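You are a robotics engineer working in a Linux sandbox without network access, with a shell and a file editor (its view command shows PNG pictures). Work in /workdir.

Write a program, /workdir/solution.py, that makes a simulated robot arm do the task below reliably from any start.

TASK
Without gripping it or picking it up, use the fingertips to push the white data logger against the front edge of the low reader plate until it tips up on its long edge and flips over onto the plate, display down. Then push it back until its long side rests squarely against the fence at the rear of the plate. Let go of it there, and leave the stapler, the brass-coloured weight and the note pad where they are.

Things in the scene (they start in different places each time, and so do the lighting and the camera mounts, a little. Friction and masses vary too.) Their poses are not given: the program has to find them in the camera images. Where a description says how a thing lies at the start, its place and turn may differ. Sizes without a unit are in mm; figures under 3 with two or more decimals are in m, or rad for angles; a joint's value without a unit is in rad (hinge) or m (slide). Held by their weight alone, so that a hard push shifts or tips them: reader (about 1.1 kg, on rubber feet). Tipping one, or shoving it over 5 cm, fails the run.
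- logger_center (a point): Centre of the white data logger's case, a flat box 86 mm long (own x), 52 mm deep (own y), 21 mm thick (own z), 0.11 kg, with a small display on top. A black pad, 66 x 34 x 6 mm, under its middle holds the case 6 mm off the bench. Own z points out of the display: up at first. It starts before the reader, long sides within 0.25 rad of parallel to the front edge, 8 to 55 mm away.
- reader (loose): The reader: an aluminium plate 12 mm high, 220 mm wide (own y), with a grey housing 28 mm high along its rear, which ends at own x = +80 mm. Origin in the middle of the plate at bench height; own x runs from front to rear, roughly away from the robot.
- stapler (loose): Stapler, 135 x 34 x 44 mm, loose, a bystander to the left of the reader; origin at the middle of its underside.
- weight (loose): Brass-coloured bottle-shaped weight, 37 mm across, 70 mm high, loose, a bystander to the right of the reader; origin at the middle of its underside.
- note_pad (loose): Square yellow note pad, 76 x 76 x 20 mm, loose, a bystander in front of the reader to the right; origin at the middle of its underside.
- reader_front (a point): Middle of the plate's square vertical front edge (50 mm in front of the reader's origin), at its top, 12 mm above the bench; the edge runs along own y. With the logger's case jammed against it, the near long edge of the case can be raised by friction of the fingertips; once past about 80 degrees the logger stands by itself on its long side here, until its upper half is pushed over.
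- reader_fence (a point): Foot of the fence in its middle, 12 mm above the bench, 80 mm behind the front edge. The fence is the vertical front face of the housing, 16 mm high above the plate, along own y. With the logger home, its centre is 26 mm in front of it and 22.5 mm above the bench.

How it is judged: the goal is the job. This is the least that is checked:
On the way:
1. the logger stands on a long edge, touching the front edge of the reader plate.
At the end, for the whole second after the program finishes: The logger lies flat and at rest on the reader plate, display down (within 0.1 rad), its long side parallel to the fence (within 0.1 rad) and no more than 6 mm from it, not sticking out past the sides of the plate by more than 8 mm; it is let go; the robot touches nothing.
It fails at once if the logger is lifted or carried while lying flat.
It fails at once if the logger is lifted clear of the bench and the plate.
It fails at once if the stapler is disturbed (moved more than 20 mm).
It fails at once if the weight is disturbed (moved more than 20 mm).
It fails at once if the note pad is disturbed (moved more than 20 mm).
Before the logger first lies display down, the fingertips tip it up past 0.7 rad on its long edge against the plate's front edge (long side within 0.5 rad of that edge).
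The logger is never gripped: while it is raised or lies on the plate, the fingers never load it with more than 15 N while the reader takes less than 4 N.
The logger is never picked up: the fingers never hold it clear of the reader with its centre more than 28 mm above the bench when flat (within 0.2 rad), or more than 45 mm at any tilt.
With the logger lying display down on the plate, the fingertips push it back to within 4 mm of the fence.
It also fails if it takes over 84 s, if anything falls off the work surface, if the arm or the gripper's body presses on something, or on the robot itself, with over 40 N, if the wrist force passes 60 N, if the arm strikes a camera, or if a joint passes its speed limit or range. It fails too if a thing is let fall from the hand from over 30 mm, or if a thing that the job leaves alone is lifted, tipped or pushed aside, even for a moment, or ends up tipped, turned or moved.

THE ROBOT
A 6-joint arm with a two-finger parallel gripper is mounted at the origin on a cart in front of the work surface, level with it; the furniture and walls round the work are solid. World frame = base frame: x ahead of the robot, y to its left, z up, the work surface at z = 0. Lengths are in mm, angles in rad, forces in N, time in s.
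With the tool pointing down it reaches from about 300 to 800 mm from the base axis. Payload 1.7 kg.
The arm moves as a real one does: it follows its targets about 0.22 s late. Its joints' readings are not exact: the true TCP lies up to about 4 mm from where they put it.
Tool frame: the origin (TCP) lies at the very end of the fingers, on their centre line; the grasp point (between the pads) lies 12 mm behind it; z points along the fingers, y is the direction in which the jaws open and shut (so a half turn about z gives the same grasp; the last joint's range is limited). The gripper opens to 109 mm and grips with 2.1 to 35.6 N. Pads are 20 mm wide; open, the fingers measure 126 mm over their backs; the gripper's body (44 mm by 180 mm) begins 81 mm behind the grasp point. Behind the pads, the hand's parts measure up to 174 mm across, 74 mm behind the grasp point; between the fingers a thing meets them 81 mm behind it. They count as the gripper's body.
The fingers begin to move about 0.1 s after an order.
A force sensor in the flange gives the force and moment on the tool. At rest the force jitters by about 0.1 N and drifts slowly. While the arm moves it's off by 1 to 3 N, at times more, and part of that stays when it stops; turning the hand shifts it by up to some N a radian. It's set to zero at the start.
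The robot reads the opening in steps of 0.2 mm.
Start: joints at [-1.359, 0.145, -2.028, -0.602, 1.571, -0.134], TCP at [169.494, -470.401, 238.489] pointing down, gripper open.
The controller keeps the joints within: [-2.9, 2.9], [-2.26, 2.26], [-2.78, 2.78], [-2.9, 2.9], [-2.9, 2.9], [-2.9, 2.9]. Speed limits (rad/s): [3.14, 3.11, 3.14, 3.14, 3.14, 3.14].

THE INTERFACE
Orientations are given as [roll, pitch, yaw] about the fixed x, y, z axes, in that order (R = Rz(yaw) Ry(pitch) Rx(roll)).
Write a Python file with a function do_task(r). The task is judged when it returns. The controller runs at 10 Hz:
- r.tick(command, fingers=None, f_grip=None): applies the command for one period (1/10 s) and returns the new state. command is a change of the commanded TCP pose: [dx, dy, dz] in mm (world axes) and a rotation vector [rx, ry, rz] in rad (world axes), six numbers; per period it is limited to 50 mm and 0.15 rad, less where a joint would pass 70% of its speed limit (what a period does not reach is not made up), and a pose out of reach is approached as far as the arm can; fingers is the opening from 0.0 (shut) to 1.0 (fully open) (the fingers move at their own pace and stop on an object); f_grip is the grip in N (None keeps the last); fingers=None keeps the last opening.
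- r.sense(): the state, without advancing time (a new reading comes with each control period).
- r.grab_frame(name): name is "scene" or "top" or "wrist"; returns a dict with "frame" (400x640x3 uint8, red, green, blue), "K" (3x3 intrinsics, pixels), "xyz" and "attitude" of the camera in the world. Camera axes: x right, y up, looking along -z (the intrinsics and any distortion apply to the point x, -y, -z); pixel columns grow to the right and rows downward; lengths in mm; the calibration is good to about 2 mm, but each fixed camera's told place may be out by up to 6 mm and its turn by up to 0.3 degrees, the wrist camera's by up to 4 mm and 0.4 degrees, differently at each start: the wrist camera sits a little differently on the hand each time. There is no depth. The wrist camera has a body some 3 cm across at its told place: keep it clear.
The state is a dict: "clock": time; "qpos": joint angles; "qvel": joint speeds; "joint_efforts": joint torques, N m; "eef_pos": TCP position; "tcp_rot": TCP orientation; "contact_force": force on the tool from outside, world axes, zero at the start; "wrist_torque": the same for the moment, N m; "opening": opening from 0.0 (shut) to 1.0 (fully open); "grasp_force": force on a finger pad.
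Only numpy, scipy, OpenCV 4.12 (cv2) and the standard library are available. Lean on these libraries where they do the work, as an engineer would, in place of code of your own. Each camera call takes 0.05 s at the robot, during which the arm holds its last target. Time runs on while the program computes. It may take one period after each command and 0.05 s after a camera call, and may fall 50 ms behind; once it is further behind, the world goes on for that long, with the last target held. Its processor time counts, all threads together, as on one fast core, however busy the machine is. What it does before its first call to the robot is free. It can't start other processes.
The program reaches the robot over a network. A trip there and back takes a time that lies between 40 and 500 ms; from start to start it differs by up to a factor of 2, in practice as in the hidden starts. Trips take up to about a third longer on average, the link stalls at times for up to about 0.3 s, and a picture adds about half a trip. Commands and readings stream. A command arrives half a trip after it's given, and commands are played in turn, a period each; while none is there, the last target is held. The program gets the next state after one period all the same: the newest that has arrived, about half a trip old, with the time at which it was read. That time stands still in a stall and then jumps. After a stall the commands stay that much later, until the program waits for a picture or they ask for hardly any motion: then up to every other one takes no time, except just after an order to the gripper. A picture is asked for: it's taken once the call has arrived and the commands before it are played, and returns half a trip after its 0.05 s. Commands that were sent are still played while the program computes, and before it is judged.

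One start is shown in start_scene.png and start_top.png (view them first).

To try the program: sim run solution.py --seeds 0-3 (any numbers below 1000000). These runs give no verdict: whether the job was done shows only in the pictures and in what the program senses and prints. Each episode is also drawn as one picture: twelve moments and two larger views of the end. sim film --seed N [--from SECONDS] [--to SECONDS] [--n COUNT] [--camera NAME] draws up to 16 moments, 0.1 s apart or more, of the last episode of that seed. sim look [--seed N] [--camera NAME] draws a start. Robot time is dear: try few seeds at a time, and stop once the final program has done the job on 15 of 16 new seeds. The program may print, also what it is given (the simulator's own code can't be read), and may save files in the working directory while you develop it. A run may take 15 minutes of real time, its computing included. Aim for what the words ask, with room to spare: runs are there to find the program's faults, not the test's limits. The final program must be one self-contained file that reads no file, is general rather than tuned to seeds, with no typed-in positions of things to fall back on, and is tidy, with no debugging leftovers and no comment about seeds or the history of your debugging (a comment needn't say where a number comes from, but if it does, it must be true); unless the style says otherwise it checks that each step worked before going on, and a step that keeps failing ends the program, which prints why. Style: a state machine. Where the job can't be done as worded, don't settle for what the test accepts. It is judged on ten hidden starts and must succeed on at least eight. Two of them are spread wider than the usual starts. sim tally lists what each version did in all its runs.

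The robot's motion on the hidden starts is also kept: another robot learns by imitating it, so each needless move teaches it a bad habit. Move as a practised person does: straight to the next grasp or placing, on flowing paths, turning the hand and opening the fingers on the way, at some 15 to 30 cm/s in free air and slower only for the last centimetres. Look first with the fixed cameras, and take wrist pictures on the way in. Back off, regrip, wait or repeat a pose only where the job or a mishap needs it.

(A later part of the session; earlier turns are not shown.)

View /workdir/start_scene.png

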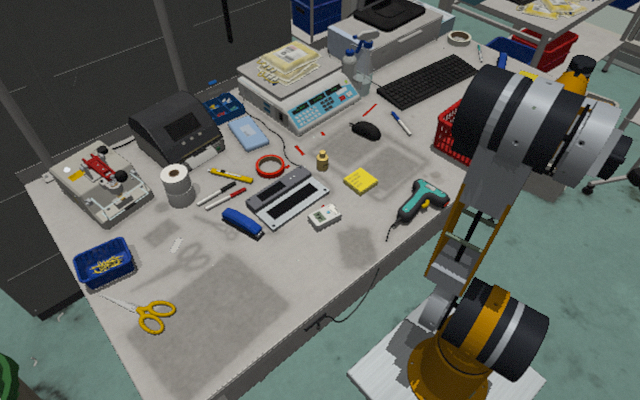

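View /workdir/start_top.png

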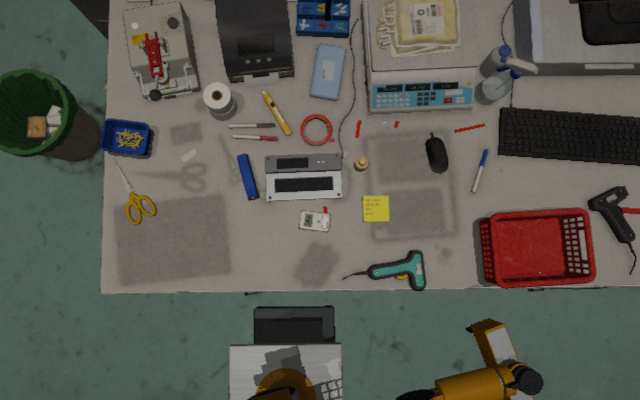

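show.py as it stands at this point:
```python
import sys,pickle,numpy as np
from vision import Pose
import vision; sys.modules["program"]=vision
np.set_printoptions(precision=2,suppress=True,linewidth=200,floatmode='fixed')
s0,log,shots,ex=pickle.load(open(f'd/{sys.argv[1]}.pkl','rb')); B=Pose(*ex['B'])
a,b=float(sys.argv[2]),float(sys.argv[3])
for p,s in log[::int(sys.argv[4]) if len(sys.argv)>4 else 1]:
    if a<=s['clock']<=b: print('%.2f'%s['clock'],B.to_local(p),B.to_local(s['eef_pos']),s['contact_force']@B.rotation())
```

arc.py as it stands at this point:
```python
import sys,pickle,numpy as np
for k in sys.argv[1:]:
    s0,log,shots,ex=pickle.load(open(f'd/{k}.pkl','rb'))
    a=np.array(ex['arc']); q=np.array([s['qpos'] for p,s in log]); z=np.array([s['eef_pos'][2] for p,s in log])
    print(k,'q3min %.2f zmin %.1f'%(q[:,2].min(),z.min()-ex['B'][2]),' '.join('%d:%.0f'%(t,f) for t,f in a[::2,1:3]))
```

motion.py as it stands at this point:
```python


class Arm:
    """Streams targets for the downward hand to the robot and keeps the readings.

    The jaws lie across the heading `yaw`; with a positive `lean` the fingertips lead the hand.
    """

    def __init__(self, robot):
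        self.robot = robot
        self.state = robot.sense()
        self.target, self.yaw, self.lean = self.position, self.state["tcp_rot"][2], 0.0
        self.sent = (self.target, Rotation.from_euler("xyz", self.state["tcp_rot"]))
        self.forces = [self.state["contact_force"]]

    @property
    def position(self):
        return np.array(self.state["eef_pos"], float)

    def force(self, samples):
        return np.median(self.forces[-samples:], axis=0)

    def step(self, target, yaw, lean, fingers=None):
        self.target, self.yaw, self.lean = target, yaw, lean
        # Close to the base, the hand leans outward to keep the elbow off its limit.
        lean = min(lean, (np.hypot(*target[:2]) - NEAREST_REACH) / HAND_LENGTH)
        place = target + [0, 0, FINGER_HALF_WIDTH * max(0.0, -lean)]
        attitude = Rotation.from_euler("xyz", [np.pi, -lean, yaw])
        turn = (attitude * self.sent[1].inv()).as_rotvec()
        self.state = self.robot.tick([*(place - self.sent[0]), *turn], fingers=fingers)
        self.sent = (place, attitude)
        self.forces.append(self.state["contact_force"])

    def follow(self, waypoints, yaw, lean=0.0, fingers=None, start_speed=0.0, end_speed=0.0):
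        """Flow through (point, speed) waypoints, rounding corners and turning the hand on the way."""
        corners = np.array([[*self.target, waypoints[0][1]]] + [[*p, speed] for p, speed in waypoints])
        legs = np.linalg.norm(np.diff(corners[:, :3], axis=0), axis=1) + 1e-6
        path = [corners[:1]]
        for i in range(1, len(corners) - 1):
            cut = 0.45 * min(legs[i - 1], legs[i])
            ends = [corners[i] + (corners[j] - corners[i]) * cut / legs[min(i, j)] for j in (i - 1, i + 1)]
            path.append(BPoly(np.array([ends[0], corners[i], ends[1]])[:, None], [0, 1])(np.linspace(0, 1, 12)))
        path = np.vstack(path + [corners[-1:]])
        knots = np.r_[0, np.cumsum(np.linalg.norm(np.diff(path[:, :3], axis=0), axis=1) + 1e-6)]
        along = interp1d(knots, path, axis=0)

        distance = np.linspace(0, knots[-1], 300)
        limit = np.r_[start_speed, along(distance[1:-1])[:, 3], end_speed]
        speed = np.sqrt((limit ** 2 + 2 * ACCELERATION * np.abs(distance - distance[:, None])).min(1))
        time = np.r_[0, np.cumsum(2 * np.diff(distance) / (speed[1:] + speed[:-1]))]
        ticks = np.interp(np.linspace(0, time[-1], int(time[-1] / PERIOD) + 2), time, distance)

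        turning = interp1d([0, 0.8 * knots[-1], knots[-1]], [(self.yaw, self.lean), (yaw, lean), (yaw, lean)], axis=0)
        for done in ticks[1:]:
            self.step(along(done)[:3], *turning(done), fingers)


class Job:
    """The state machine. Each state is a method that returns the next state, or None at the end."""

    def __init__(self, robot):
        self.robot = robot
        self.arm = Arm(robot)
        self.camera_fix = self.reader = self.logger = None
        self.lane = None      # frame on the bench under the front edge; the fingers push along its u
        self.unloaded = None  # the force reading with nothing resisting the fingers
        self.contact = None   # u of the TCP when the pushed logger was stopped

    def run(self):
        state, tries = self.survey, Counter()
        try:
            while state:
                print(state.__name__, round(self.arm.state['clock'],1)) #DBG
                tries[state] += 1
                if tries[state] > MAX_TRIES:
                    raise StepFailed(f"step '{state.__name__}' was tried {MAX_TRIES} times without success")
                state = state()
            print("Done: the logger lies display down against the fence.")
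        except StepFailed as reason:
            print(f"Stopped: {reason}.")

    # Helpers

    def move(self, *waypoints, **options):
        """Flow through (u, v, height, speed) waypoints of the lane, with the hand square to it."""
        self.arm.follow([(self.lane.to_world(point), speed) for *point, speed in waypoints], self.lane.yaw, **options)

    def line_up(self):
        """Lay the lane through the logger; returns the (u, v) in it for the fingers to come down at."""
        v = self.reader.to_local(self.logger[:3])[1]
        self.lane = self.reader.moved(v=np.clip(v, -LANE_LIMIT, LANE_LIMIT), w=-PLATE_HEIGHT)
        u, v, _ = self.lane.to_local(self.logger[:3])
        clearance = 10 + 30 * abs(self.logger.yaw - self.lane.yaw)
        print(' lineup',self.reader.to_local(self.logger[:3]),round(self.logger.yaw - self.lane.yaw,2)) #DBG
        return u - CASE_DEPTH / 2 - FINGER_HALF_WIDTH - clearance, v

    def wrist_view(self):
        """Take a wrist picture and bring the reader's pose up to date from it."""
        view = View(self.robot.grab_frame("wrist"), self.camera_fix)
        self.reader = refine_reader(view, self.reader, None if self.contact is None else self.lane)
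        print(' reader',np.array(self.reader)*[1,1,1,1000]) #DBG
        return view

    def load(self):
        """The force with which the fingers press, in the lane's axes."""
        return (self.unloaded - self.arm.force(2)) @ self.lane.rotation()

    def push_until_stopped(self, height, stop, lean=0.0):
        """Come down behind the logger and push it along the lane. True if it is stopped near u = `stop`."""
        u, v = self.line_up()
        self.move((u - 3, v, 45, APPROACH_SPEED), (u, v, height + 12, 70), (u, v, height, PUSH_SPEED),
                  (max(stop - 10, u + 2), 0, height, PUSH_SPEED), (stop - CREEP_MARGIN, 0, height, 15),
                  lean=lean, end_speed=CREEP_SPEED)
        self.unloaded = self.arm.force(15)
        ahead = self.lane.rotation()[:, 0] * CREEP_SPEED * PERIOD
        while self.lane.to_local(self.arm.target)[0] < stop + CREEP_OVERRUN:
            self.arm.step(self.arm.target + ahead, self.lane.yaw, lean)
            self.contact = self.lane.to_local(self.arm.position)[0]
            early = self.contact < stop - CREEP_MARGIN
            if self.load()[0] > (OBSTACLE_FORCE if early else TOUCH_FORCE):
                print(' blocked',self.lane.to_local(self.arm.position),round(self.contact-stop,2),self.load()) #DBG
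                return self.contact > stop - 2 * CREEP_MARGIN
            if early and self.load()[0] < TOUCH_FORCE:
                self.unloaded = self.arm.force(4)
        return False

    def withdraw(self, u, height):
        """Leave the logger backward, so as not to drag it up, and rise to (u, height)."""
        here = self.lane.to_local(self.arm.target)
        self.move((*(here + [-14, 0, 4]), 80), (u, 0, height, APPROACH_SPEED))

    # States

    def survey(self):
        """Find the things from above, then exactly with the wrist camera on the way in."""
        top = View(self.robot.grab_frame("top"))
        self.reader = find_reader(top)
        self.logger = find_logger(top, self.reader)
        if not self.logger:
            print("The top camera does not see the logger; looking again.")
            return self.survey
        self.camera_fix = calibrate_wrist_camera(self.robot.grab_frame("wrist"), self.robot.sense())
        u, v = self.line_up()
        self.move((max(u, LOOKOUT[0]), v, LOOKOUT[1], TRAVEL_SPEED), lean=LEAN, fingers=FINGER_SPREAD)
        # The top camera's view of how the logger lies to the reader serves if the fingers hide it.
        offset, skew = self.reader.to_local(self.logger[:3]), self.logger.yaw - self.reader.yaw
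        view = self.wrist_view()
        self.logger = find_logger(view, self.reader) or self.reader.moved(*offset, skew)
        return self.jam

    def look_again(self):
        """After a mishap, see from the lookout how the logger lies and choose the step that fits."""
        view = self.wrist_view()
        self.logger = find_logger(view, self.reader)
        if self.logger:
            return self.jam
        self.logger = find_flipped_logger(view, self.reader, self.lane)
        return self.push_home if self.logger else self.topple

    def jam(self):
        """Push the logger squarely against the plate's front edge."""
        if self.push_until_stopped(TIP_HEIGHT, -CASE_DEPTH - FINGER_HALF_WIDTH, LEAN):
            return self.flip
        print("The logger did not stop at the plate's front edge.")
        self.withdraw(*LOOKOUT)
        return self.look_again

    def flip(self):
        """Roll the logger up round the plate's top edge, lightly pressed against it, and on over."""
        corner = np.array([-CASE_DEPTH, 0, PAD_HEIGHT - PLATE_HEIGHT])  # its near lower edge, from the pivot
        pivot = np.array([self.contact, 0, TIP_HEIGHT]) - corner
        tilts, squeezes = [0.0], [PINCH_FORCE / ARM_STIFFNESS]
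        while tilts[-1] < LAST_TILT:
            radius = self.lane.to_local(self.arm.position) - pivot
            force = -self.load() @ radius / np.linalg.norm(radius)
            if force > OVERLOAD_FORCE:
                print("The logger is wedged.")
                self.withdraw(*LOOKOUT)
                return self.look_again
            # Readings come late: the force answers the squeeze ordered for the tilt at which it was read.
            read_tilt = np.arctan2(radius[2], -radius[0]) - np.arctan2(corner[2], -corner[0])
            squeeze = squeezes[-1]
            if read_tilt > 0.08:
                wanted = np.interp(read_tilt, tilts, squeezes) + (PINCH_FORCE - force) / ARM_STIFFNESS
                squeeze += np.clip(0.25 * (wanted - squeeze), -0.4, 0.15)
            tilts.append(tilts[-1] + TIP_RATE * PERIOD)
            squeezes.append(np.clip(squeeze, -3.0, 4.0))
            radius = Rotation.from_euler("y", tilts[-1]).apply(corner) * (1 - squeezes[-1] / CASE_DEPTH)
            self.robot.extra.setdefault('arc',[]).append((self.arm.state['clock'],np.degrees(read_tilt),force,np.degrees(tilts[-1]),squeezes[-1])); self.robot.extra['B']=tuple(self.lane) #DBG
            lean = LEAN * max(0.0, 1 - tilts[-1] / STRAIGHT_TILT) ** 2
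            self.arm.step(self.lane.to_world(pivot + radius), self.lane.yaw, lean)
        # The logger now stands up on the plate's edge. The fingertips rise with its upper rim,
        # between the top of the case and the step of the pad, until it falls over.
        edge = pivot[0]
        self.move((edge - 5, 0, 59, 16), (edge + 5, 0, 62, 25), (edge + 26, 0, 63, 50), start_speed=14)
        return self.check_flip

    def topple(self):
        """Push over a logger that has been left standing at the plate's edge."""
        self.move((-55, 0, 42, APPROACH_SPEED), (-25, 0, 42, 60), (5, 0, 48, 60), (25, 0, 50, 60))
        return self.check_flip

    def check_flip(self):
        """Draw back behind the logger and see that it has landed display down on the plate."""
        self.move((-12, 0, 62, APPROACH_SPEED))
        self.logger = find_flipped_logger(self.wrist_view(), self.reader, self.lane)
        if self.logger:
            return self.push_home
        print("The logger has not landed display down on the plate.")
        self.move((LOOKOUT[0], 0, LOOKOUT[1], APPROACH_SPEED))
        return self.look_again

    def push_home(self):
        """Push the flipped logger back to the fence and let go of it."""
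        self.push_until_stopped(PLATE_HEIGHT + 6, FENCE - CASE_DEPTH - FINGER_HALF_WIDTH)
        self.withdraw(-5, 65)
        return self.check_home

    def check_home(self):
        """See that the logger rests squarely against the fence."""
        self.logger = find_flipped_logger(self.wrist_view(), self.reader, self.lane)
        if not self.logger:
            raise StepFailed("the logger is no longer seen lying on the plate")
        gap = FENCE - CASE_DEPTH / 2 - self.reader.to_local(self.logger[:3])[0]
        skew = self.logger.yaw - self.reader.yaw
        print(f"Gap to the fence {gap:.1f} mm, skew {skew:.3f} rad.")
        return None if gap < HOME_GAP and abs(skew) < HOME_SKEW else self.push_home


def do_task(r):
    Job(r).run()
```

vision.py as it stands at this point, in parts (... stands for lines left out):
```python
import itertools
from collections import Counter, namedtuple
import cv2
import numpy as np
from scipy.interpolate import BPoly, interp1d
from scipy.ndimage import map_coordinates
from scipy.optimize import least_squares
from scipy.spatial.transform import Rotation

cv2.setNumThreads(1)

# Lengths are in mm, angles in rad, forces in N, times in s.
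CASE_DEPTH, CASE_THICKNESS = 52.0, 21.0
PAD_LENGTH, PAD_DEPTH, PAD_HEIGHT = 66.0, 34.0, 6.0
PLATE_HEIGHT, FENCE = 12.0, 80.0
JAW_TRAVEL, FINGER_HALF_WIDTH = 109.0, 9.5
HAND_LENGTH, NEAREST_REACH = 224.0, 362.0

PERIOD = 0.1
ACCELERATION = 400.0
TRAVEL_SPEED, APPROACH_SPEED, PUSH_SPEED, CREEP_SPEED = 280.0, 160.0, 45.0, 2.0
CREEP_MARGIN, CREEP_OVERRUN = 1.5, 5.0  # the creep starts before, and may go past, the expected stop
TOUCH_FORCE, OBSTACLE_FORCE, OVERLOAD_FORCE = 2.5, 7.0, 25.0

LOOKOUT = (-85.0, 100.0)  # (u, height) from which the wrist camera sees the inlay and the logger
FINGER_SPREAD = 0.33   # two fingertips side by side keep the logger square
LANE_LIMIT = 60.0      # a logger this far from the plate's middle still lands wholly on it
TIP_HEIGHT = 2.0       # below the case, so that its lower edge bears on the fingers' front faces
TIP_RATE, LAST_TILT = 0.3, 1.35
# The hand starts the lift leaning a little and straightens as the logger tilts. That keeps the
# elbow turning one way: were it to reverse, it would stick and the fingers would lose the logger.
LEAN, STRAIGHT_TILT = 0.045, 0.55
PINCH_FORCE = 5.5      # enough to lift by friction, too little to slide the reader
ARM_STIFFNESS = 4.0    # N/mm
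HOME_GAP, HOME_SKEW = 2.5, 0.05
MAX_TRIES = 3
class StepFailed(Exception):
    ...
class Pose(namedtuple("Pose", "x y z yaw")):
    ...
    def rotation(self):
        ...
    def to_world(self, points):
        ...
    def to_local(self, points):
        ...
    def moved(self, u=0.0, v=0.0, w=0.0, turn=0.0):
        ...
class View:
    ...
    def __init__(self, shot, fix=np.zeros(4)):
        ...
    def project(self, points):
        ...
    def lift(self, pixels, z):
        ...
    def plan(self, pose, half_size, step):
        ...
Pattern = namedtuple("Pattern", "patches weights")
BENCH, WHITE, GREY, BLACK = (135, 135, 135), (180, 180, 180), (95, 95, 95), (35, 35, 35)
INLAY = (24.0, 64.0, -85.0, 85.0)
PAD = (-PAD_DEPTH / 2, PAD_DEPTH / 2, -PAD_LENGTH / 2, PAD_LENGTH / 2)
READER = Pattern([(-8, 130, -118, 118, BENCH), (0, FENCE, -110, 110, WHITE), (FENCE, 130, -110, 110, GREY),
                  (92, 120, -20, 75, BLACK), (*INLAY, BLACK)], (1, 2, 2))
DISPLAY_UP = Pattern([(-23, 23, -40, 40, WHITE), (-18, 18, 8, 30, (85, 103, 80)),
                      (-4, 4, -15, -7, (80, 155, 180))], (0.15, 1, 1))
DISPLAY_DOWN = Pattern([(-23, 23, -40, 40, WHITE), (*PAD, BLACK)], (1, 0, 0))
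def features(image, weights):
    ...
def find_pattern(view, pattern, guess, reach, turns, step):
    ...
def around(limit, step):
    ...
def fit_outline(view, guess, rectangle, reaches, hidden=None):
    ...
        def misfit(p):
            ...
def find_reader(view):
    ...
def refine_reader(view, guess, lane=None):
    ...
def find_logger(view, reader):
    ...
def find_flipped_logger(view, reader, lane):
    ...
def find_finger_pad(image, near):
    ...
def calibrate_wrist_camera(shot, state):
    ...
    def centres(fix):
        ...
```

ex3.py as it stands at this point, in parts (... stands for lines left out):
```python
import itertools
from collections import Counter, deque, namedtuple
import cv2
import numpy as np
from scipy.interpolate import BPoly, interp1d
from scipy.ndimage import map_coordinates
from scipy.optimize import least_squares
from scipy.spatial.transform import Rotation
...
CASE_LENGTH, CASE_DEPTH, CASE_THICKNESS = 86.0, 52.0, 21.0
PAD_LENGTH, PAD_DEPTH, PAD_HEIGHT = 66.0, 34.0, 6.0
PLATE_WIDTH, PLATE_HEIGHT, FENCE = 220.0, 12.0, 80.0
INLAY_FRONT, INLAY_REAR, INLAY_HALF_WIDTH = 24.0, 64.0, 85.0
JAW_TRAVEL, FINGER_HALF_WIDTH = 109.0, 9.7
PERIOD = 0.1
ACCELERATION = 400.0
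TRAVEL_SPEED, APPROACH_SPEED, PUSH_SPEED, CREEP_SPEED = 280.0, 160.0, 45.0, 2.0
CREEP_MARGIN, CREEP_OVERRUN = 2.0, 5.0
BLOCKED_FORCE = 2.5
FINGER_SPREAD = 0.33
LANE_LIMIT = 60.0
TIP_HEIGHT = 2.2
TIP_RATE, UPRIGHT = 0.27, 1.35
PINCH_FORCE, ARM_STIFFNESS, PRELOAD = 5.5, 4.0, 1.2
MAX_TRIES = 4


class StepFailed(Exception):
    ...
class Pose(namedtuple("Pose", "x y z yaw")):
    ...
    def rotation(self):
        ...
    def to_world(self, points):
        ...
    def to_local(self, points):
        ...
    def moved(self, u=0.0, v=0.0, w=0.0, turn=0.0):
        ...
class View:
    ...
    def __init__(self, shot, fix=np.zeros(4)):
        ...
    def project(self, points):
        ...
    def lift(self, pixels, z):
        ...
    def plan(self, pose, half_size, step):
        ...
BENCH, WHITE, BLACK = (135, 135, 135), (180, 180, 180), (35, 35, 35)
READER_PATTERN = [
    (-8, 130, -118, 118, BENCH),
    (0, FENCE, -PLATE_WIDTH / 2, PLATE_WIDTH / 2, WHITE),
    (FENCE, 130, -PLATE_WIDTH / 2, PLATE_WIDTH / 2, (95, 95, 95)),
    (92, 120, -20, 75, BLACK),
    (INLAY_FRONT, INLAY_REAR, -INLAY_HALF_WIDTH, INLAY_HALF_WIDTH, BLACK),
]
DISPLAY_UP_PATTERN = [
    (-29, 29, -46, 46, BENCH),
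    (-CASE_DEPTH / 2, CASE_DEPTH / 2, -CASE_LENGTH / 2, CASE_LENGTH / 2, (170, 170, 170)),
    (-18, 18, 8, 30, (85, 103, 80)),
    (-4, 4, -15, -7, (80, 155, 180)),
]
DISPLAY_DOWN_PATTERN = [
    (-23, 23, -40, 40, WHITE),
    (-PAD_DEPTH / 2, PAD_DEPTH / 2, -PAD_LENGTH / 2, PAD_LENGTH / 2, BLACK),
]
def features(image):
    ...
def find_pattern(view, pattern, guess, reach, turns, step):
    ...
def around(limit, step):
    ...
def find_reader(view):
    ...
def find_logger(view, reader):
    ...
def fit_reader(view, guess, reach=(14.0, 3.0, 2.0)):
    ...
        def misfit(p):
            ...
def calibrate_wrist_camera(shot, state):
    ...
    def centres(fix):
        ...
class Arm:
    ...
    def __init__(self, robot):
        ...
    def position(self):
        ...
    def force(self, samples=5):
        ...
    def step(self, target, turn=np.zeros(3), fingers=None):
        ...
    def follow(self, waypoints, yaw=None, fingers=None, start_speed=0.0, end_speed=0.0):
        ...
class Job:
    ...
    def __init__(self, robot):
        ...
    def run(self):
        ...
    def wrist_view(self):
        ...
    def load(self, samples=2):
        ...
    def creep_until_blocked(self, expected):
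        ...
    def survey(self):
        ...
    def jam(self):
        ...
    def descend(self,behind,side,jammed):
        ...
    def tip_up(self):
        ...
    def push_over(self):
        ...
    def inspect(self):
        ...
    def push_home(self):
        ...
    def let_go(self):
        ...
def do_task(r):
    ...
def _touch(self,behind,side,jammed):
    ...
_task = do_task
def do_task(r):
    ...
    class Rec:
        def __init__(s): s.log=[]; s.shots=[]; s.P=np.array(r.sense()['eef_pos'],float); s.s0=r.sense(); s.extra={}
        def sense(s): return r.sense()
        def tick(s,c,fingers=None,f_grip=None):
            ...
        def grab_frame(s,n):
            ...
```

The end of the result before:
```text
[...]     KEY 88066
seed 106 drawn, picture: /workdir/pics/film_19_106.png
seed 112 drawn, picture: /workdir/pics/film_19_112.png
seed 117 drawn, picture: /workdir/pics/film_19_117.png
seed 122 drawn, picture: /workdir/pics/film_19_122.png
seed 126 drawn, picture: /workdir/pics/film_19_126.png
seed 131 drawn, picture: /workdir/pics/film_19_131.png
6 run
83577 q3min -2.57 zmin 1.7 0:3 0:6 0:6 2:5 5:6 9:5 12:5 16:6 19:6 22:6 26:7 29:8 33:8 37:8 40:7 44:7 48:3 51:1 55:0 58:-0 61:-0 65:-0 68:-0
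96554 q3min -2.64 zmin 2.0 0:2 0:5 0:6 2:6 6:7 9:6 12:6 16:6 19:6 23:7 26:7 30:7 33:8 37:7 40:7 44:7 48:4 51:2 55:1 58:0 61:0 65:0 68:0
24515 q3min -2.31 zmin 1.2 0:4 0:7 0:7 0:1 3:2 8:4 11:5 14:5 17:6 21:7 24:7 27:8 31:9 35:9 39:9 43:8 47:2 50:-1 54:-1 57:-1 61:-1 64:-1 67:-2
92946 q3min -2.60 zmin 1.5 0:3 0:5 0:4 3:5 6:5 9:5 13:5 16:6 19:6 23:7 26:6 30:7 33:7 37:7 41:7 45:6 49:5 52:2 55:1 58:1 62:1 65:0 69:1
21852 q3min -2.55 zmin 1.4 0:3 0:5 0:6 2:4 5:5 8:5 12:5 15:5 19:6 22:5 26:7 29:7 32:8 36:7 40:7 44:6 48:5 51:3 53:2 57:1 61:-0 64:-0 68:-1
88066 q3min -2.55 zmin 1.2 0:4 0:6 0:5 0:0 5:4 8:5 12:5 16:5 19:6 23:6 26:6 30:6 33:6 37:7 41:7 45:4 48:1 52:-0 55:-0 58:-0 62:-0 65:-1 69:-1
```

```bash
cd /workdir; cat > t5.py <<'E'
from vision import *
import pickle,sys,vision
sys.modules['program']=vision
np.set_printoptions(precision=2,suppress=True);im=[]
for k in '18452 93539 18250 83577 96554 24515 92946 21852 88066'.split():
    s0,log,shots,ex=pickle.load(open(f'd/{k}.pkl','rb'))
    f,s=shots[1][1:3]; off=Rotation.from_euler('xyz',s['tcp_rot']).inv()*Rotation.from_euler('xyz',f['attitude']); t=Rotation.from_euler('xyz',s['tcp_rot']).inv().apply(f['xyz']-s['eef_pos'])
    o=[]
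    for n,f,s,i in shots[2:]:
        R=Rotation.from_euler('xyz',f['attitude'])*off.inv(); p=f['xyz']-R.apply(t); o.append((p-log[i-1][0],np.round(R.as_euler('xyz')[1],3)))
    print(k,*[x for a in o for x in a])
    im.append(shots[2][1]['frame'][:200,100:550,::-1])
cv2.imwrite('z.png',cv2.resize(np.vstack([np.hstack(im[i:i+3]) for i in (0,3,6)]),None,fx=1.4,fy=1.4))
E
python3 t5.py
```

View /workdir/z.png

```text
18452 [-7.49 -8.28  4.73] -0.047 [7.46 0.63 0.31] 0.0 [ 3.61 -0.61 -6.3 ] -0.006
93539 [-6.54 -9.92  4.34] -0.046 [ 7.37 -0.67 -0.48] 0.002 [ 4.24 -0.54 -5.97] -0.009
18250 [ -5.45 -10.51   4.88] -0.051 [ 8.1  -2.92 -0.23] 0.002 [ 3.66 -0.82 -6.26] -0.006
83577 [-7.06 -8.83  4.61] -0.047 [ 7.34  1.03 -0.46] 0.002 [ 3.81 -0.35 -6.15] -0.008
96554 [ -4.01 -11.5    5.31] -0.052 [ 7.24 -2.96 -0.65] 0.002 [ 4.16 -0.9  -6.14] -0.007
24515 [-8.14 -6.35  4.86] -0.047 [ 7.91  0.51 -0.25] 0.001 [ 3.4  -1.02 -6.24] -0.006
92946 [ -7.07 -10.04   4.41] -0.046 [ 7.19 -1.28 -0.38] 0.002 [ 3.53 -0.93 -6.27] -0.007
21852 [-6.89 -9.56  4.26] -0.047 [ 6.83  2.58 -0.34] 0.002 [ 2.66 -0.12 -4.96] -0.005
88066 [-5.73 -9.95  5.05] -0.052 [ 7.63 -3.1  -0.26] 0.002 [ 3.58 -0.84 -6.24] -0.006
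```

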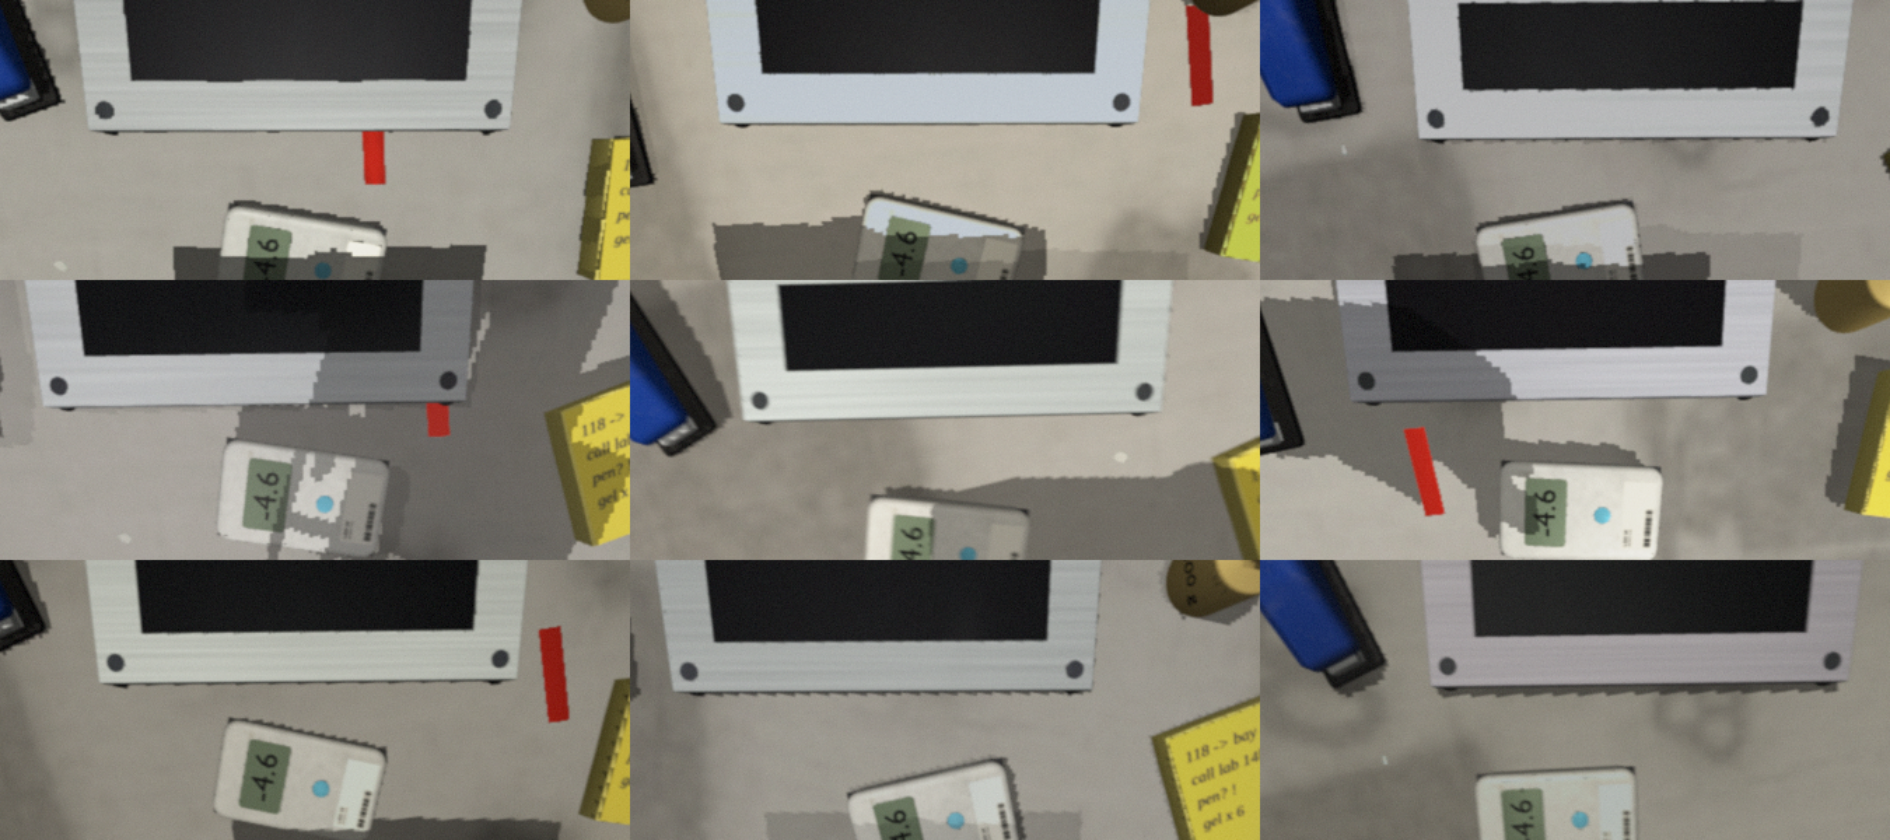

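```bash
cd /workdir; python3 - <<'E'
def rep(s,a,b):
    assert s.count(a)==1,(a,s.count(a)); return s.replace(a,b)
m=open('motion.py').read()
m=rep(m,"""fingers=FINGER_SPREAD)
""","""fingers=FINGER_SPREAD)
        self.arm.catch_up()
""")
m=rep(m,'''    def follow(''','''    def catch_up(self):
        """Give the lagging arm time to slow down, so that a wrist picture is sharp."""
        for _ in range(2):
            self.step(self.target, self.yaw, self.lean)

    def follow(''')
open('motion.py','w').write(m)
s=open('vision.py').read()
s=rep(s,"109.0, 9.5","109.0, 10.0");s=rep(s,"CREEP_OVERRUN = 1.5, 5.0","CREEP_OVERRUN = 1.8, 5.0")
open('vision.py','w').write(s)
E
cat > force.py <<'E'

_flip=Job.flip
def flip(self):
    if getattr(self,'did',0): return _flip(self)
    self.did=1; e=self.contact+52; self.robot.extra['B']=tuple(self.lane)
    self.move((e-51.3,0,8,14),(e-51.5,0,17,14),(e-51,0,26,14),(e-49.5,0,33,14),(e-47,0,38,14),(e-40,0,42,14),(e-27.5,0,43,14))
    self.move((e-40,0,45,50),(e-40,0,66,80),(0,0,66,80))
    return self.check_flip
Job.flip=flip
E
cat vision.py motion.py force.py rec.py > ex5.py;  sim run ex5.py --seeds 4,8 2>&1 | grep -v 'fit\|reader sc'
```

```text
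seed 4: ran (31.58 s, 0.33 s of it while the program computed)
  peaks (forces smoothed over 0.04 s; joint_speed as a share of its limit): {'wrist_N': 16.06, 'joint_speed': 0.21}
  printed:
    survey 0.0
     logger score 0.9
     lineup [-58.08  -7.37  15.  ] -0.15
     reader [ 573.67    0.24   10.68 -154.41]
     logger score 0.89
    jam 3.6
     lineup [-57.78  -5.39  15.  ] -0.15
     blocked [-61.47  -0.41   2.66] 0.53 [ 3.15 -0.43 -1.9 ]
    flip 7.9
    check_flip 13.4
     reader [ 573.28   -1.25   10.68 -154.08]
     pad [1. 1. 0. 0.] [48.8 52.4 32.3] 0.001 0.72
    The logger has not landed display down on the plate.
    look_again 15.2
     reader [ 573.54   -0.     10.68 -153.76]
     logger score 0.9
    jam 15.2
     lineup [-30.  -3.  15.] 0.0
     blocked [-61.39  -0.12   2.69] 0.61 [ 3.16 -1.37 -2.29]
    flip 18.8
    check_flip 25.3
     reader [ 573.28   -1.28   10.69 -154.25]
     pad [1. 1. 1. 1.] [40.9 -1.9 25.5] 0.002 0.96
    push_home 25.9
     lineup [40.94 -1.91 24.  ] 0.0
     blocked [18.42 -0.46 18.7 ] 0.42 [ 4.28 -0.18 -2.9 ]
    check_home 29.9
     reader [ 573.3    -1.37   10.69 -153.61]
     pad [1. 1. 1. 1.] [54.1 -1.9 25.2] 0.002 0.96
    Gap to the fence -0.1 mm, skew 0.002 rad.
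    Done: the logger lies display down against the fence.
    KEY 19120
seed 8: ran (31.81 s, 0.38 s of it while the program computed)
  peaks (forces smoothed over 0.04 s; joint_speed as a share of its limit): {'wrist_N': 15.28, 'joint_speed': 0.23}
  printed:
    survey 0.0
     logger score 0.76
     lineup [-51.    -3.93  15.  ] -0.07
     reader [525.34  48.52  10.64 129.47]
     logger score 0.73
    jam 3.5
     lineup [-51.05  -5.05  15.  ] -0.05
     blocked [-61.59  -0.43   2.76] 0.41 [ 2.8  -0.41 -1.68]
    flip 7.4
    check_flip 12.9
     reader [535.69  48.66  10.64 130.37]
     pad [1. 1. 0. 0.] [ 47.6 -24.2  31.5] 0.002 0.71
    The logger has not landed display down on the plate.
    look_again 14.7
     reader [535.57  49.8   10.65 130.67]
     logger score 0.78
    jam 14.7
     lineup [-34.  -3.  15.] 0.0
     blocked [-61.12  -0.4    2.39] 0.88 [ 3.71  0.04 -2.75]
    flip 18.6
    check_flip 25.2
     reader [535.73  48.36  10.66 130.9 ]
     pad [1. 1. 1. 1.] [41.4 -1.2 25.6] 0.002 0.89
    push_home 25.8
     lineup [41.44 -1.21 24.  ] 0.0
     blocked [18.62 -0.5  18.68] 0.62 [ 3.68 -0.25 -2.6 ]
    check_home 30.1
     reader [535.84  48.34  10.86 131.03]
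     pad [1. 1. 1. 1.] [54.1 -0.6 25.2] -0.001 0.94
    Gap to the fence -0.1 mm, skew -0.001 rad.
    Done: the logger lies display down against the fence.
    KEY 92411
seed 4 drawn, picture: /workdir/pics/film_21_4.png
seed 8 drawn, picture: /workdir/pics/film_21_8.png
2 run
```

```bash
cd /workdir; python3 - <<'E'
m=open('motion.py').read()
a="""        self.move((edge - 5, 0, 59, 16), (edge + 5, 0, 62, 25), (edge + 26, 0, 63, 50), start_speed=14)
        return self.check_flip"""
assert a in m
m=m.replace(a,"""        self.move((edge - 9, 0, 58, 16), start_speed=14); self.arm.catch_up(); self.arm.catch_up()
        self.withdraw(*LOOKOUT)
        return self.look_again""")
v=open('vision.py').read().replace("224.0, 362.0","224.0, 410.0")
open('ex6.py','w').write(v+m+open('rec.py').read())
E
sim run ex6.py --seeds 5 2>&1 | grep -v 'fit\|reader sc'; python3 show.py 93539 3.5 8 2
```

```text
seed 5: stopped at 6.14 s: the force at the wrist passed 60 N (6.14 s, 0.21 s of it while the program computed)
  peaks (forces smoothed over 0.04 s; joint_speed as a share of its limit): {'wrist_N': 60.49, 'joint_speed': 0.3}
  printed:
    survey 0.0
     logger score 0.84
     lineup [-70.01  -5.28  15.  ] -0.25
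     reader [499.63  25.56  10.99 -74.11]
     logger score 0.86
    jam 3.5
     lineup [-70.88  -5.44  15.  ] -0.2
seed 5 drawn, picture: /workdir/pics/film_22_5.png
1 run
3.68 [-88.00   1.63  99.58] [-87.66   0.05 102.53] [-1.29 -2.81  0.17]
3.90 [-96.97   1.25  86.84] [-86.68   0.85 102.24] [-1.99 -2.95 -0.33]
4.10 [-113.89    0.53   62.77] [-88.12   0.93  97.75] [-1.13 -2.48  1.00]
4.32 [-125.22    0.01   35.52] [-100.85    1.23   78.70] [-0.80 -2.41  0.42]
4.51 [-123.62    0.00   15.60] [-115.52    1.51   53.70] [-1.87 -2.21  0.23]
4.72 [-122.53    0.00    3.77] [-122.66    1.24   27.43] [-0.89 -2.10 -0.13]
4.91 [-114.14   -0.00    1.80] [-124.85    1.26   11.60] [-1.71 -1.96 -0.41]
5.11 [-105.26    0.00    1.80] [-118.82    0.55    4.83] [-1.29 -1.49 -0.36]
5.30 [-96.37  -0.00   1.80] [-111.47   -0.22    2.11] [-1.66 -2.68 -1.30]
5.51 [-87.49  -0.00   1.80] [-101.66   -0.55    2.76] [-1.94 -3.44 -0.06]
5.72 [-78.60  -0.00   1.80] [-92.50  -0.77   2.68] [-2.47 -2.31  1.14]
5.91 [-70.03  -0.00   1.80] [-83.97  -0.99   2.60] [-2.94 -2.13  0.86]
6.11 [-64.49  -0.00   1.80] [-75.15  -1.24   2.58] [-2.94 -2.71  0.27]
6.31 [-63.00   0.00   1.80] [-67.84  -1.32   2.60] [-2.34 -2.49 -0.27]
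6.51 [-62.60   0.00   1.80] [-64.03  -0.76   2.61] [-1.35 -2.21 -0.10]
6.71 [-62.20   0.00   1.80] [-63.01  -0.54   2.54] [-1.65 -3.15  0.57]
6.91 [-61.80   0.00   1.80] [-62.43  -0.46   2.57] [-1.99 -3.01  0.21]
7.12 [-61.40   0.00   1.80] [-61.97  -0.45   2.57] [-2.47 -2.91 -0.19]
7.31 [-61.00   0.00   1.80] [-61.57  -0.43   2.58] [-2.62 -3.24 -0.59]
7.51 [-60.60   0.00   1.80] [-61.40  -0.44   2.52] [-4.77 -2.96  1.38]
7.71 [-60.10   0.00   3.33] [-61.33  -0.42   2.44] [-8.24 -3.54  3.69]
7.92 [-60.27   0.00   6.07] [-61.34  -0.43   2.40] [-6.41 -3.28  0.59]
```

```bash
cd /workdir; sim film --seed 5 --from 4.6 --to 6.1 --n 16 --camera wrist; cat > zz.py <<'E'
import sys,pickle,numpy as np,vision
from vision import Pose
sys.modules['program']=vision
for k in sys.argv[1:]:
    s0,log,shots,ex=pickle.load(open(f'd/{k}.pkl','rb')); B=Pose(*ex['B'])
    P=np.array([B.to_local(s['eef_pos']) for p,s in log]); i=np.flatnonzero(P[:,2]<6)[0]; j=i+np.flatnonzero(P[i:,2]>7)[0]
    print(k,'r=%d'%np.hypot(B.x,B.y),' '.join('%.1f'%z for z in P[i:j,2]))
E
python3 zz.py 93539 18452 18250 83577 96554 24515 92946 21852 88066
```

```text
picture: /workdir/pics/part_3_5.png
93539 r=499 4.8 3.2 2.1 2.5 2.8 2.8 2.7 2.6 2.6 2.6 2.6 2.6 2.6 2.6 2.6 2.6 2.5 2.6 2.6 2.6 2.6 2.6 2.6 2.6 2.5 2.5 2.4 2.4 2.4 3.0 4.4 5.6
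18452 r=528 4.3 4.8 2.4 1.6 2.0 2.4 2.5 2.6 2.5 2.6 2.6 2.6 2.6 2.6 2.6 2.6 2.5 2.6 2.6 2.6 2.6 2.6 2.6 2.6 2.6 2.6 2.5 2.4 2.3 2.2 2.2 2.3 2.9 4.0 5.3 6.7
18250 r=583 5.2 4.1 5.1 4.3 3.7 3.4 3.0 2.9 2.8 2.7 2.7 2.7 2.6 2.6 2.6 2.6 2.6 2.6 2.6 2.6 2.6 2.6 2.6 2.6 2.6 2.6 2.6 2.5 2.5 2.4 1.9 1.1 2.5 4.6 6.6
83577 r=517 5.1 4.9 4.2 2.3 1.7 2.1 2.6 2.8 2.8 2.8 2.8 2.8 2.8 2.8 2.7 2.7 2.6 2.6 2.5 2.5 3.0 4.3 5.8
96554 r=509 3.8 4.8 3.0 2.0 2.0 2.7 2.8 2.7 2.7 2.7 2.8 2.8 2.8 2.8 2.8 2.8 2.8 2.7 2.7 2.6 2.6 2.5 2.5 3.1 4.5 5.9
24515 r=593 4.8 5.0 4.9 4.2 3.8 3.4 3.2 3.0 3.0 2.9 2.9 2.9 2.8 2.8 2.8 2.8 2.8 2.7 2.7 2.6 2.6 2.5 2.3 1.7 1.2 3.2 5.4
92946 r=536 4.6 5.4 4.1 2.6 1.5 1.6 2.2 2.6 2.7 2.8 2.8 2.8 2.8 2.7 2.6 2.5 2.4 2.3 2.2 2.1 1.9 2.2 3.3 4.8 6.3
21852 r=552 4.7 5.5 3.8 2.4 1.4 1.7 2.2 2.6 2.7 2.7 2.7 2.7 2.9 2.8 2.7 2.8 2.9 2.8 2.7 2.6 2.5 2.4 2.3 2.2 2.0 2.7 3.9 5.6 7.0
88066 r=620 4.4 5.0 4.8 4.1 3.7 3.4 3.1 3.0 2.9 2.9 2.9 2.8 2.8 2.8 2.8 2.8 2.7 2.6 2.6 2.5 2.4 2.3 1.8 1.2 2.6 5.0
```

View /workdir/pics/part_3_5.png

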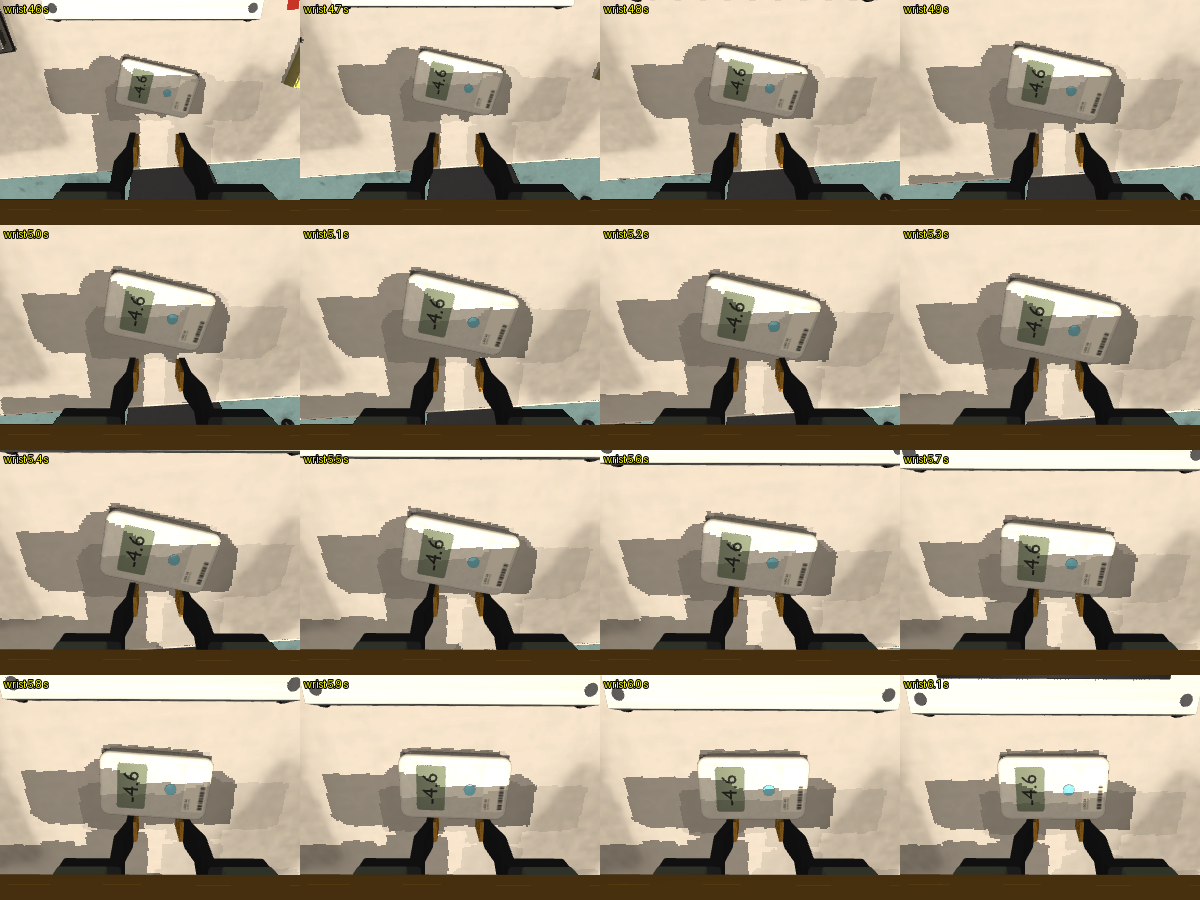

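```bash
cd /workdir; python3 - <<'E'
def rep(s,a,b):
    assert s.count(a)==1,(a,s.count(a)); return s.replace(a,b)
m=open('motion.py').read()
a=m.index("        self.move((u - 3, v, 45");b=m.index("        self.unloaded = self.arm.force(15)")
m=m[:a]+'''        # The push glides down and is at its lowest only when slow: a fingertip that scuffed
        # the surface at speed would dig in.
        end = stop - CREEP_MARGIN
        run = end - u
        self.move((u - 3, v, 50, APPROACH_SPEED), (u, v, height + GLIDE * run + 12, 70),
                  (u, v, height + GLIDE * run, PUSH_SPEED),
                  (end - run / 4, v / 4, height + GLIDE * run / 4, PUSH_SPEED), (end, 0, height, 10),
                  lean=lean, end_speed=CREEP_SPEED)
'''+m[b:]
m=rep(m,"[-14, 0, 4]","[-14, 0, 6]")
open('motion.py','w').write(m)
s=open('vision.py').read()
s=rep(s,"TOUCH_FORCE, OBST","GLIDE = 0.16\nTOUCH_FORCE, OBST")
s=rep(s,"TIP_HEIGHT = 2.0","TIP_HEIGHT = 2.2")
open('vision.py','w').write(s)
a="""        self.move((edge - 5, 0, 59, 16), (edge + 5, 0, 62, 25), (edge + 26, 0, 63, 50), start_speed=14)
        return self.check_flip"""
m=rep(m,a,"""        self.move((edge - 9, 0, 58, 16), start_speed=14); self.arm.catch_up(); self.arm.catch_up()
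        self.withdraw(*LOOKOUT)
        return self.look_again""")
open('ex6.py','w').write(s.replace("224.0, 362.0","224.0, 400.0")+m+open('rec.py').read())
E
sim run ex6.py --seeds 5 2>&1 | grep -v 'fit\|reader sc'; python3 zz.py 93539; python3 arc.py 93539
cat vision.py motion.py rec.py > dev.py;  sim run dev.py --seeds 3,126,131 > o.txt 2>&1; grep 'seed\|peaks\|blocked\|pad\|Gap\|Stop\|The' o.txt; K=$(grep KEY o.txt | awk '{print $2}'); python3 zz.py $K; python3 arc.py $K
```

```text
seed 5: ran (22.82 s, 0.3 s of it while the program computed)
  peaks (forces smoothed over 0.04 s; joint_speed as a share of its limit): {'wrist_N': 9.95, 'joint_speed': 0.32}
  printed:
    survey 0.0
     logger score 0.84
     lineup [-70.01  -5.28  15.  ] -0.25
     reader [499.67  25.42  10.95 -72.23]
     logger score 0.82
    jam 3.5
     lineup [-71.01  -5.41  15.  ] -0.23
     blocked [-61.93  -0.79   2.93] 0.07 [ 3.05 -0.06 -1.63]
    flip 7.9
    look_again 14.5
     reader [499.6   25.28  10.95 -72.88]
     logger score 0.25
     pad [1. 1. 0. 0.] [37.9 67.1 37.3] 0.0 0.67
    topple 14.5
    check_flip 16.7
     reader [499.26  24.03  10.79 -72.28]
     pad [1. 1. 1. 1.] [41.4 -1.9 25.5] 0.001 0.9
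    push_home 17.4
     lineup [41.45 -1.88 24.  ] 0.0
     blocked [18.26 -0.4  18.65] 0.26 [ 2.7   0.2  -2.98]
    check_home 21.2
     reader [499.32  23.98  10.79 -72.24]
     pad [1. 1. 1. 1.] [54.  -1.6 25.2] 0.001 0.92
    Gap to the fence -0.0 mm, skew 0.001 rad.
    Done: the logger lies display down against the fence.
    KEY 93539
seed 5 drawn, picture: /workdir/pics/film_23_5.png
1 run
93539 r=499 5.2 4.4 4.5 6.2 5.7 4.4 3.2 3.0 3.1 3.1 3.1 3.1 3.1 3.0 3.0 3.0 3.0 3.0 3.0 3.0 3.0 2.9 2.9 2.8 2.8 3.5 5.1 6.5
93539 q3min -2.58 zmin 2.8 0:3 0:5 1:4 4:5 8:5 11:6 14:6 17:6 21:7 24:7 27:7 31:7 34:7 38:8 42:8 46:7 49:2 52:0 56:0 59:1 62:0 66:-0 69:-0
seed 3: ran (20.87 s, 0.27 s of it while the program computed)
  peaks (forces smoothed over 0.04 s; joint_speed as a share of its limit): {'wrist_N': 14.73, 'joint_speed': 0.27}
     blocked [-61.41  -0.43   2.58] 0.59 [ 2.98  0.61 -2.02]
     pad [1. 1. 1. 1.] [40.7  2.5 24.8] -0.001 0.87
     blocked [18.4  -0.45 18.74] 0.4 [ 4.25 -0.   -4.61]
     pad [1. 1. 1. 1.] [54.   3.  24.5] -0.0 0.93
    Gap to the fence 0.0 mm, skew -0.000 rad.
seed 126: ran (20.3 s, 0.26 s of it while the program computed)
  peaks (forces smoothed over 0.04 s; joint_speed as a share of its limit): {'wrist_N': 14.62, 'joint_speed': 0.25}
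     blocked [-62.59  -0.49   2.86] -0.59 [ 4.38 -0.49 -3.54]
     pad [1. 1. 1. 1.] [ 40.5 -27.6  25.7] 0.002 0.93
     blocked [17.66 -0.47 18.82] -0.34 [ 3.16 -0.3  -2.32]
     pad [1. 1. 1. 1.] [ 53.8 -26.3  25.5] 0.0 0.94
    Gap to the fence 0.2 mm, skew 0.000 rad.
seed 131: ran (20.83 s, 0.25 s of it while the program computed)
  peaks (forces smoothed over 0.04 s; joint_speed as a share of its limit): {'wrist_N': 13.22, 'joint_speed': 0.23}
     blocked [-62.34  -0.4    2.9 ] -0.34 [ 2.56 -0.25 -1.63]
     pad [1. 1. 1. 1.] [41.2 42.7 25. ] 0.004 0.97
     blocked [18.21 -0.42 18.66] 0.21 [ 3.79  1.24 -3.01]
     pad [1. 1. 1. 1.] [53.9 42.8 25.4] 0.001 0.95
    Gap to the fence 0.1 mm, skew 0.001 rad.
seed 3 drawn, picture: /workdir/pics/film_26_3.png
seed 126 drawn, picture: /workdir/pics/film_26_126.png
seed 131 drawn, picture: /workdir/pics/film_26_131.png
18452 r=529 5.9 5.4 5.2 4.7 4.0 3.6 3.3 3.1 3.1 3.0 3.0 3.0 3.0 3.0 2.9 2.9 2.9 2.8 2.8 2.8 2.7 2.6 2.6 2.5 2.4 1.8 1.9 3.5 5.8
21852 r=552 5.1 4.8 4.5 4.1 3.8 3.6 3.3 3.2 3.1 3.0 3.1 3.1 3.0 3.0 3.0 2.9 2.9 2.8 2.7 2.6 2.2 1.4 2.6 4.7 6.7
88066 r=620 5.8 5.1 4.3 4.0 3.6 3.3 3.3 3.1 3.0 3.0 3.0 3.0 3.0 3.0 3.0 2.9 2.8 2.8 2.6 2.3 1.5 3.0 5.2
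18452 q3min -2.57 zmin 1.8 0:3 0:5 0:0 3:3 7:4 11:4 14:5 17:5 21:5 24:5 28:6 31:6 35:7 38:6 42:6 46:5 50:2 52:-1 55:-1 59:-2 62:-2 65:-2 69:-2
21852 q3min -2.55 zmin 1.4 0:4 0:6 0:6 0:-2 4:1 9:3 12:3 15:5 18:5 22:6 25:6 28:7 32:8 35:8 39:9 43:9 47:8 51:3 54:-1 57:-2 61:-2 64:-2 68:-2
88066 q3min -2.55 zmin 1.5 0:2 0:6 0:5 0:1 5:4 9:6 12:5 16:5 19:6 23:6 26:6 30:7 33:8 37:8 41:8 45:3 48:1 52:-0 55:-0 59:-0 62:-1 65:-1 69:-1
```

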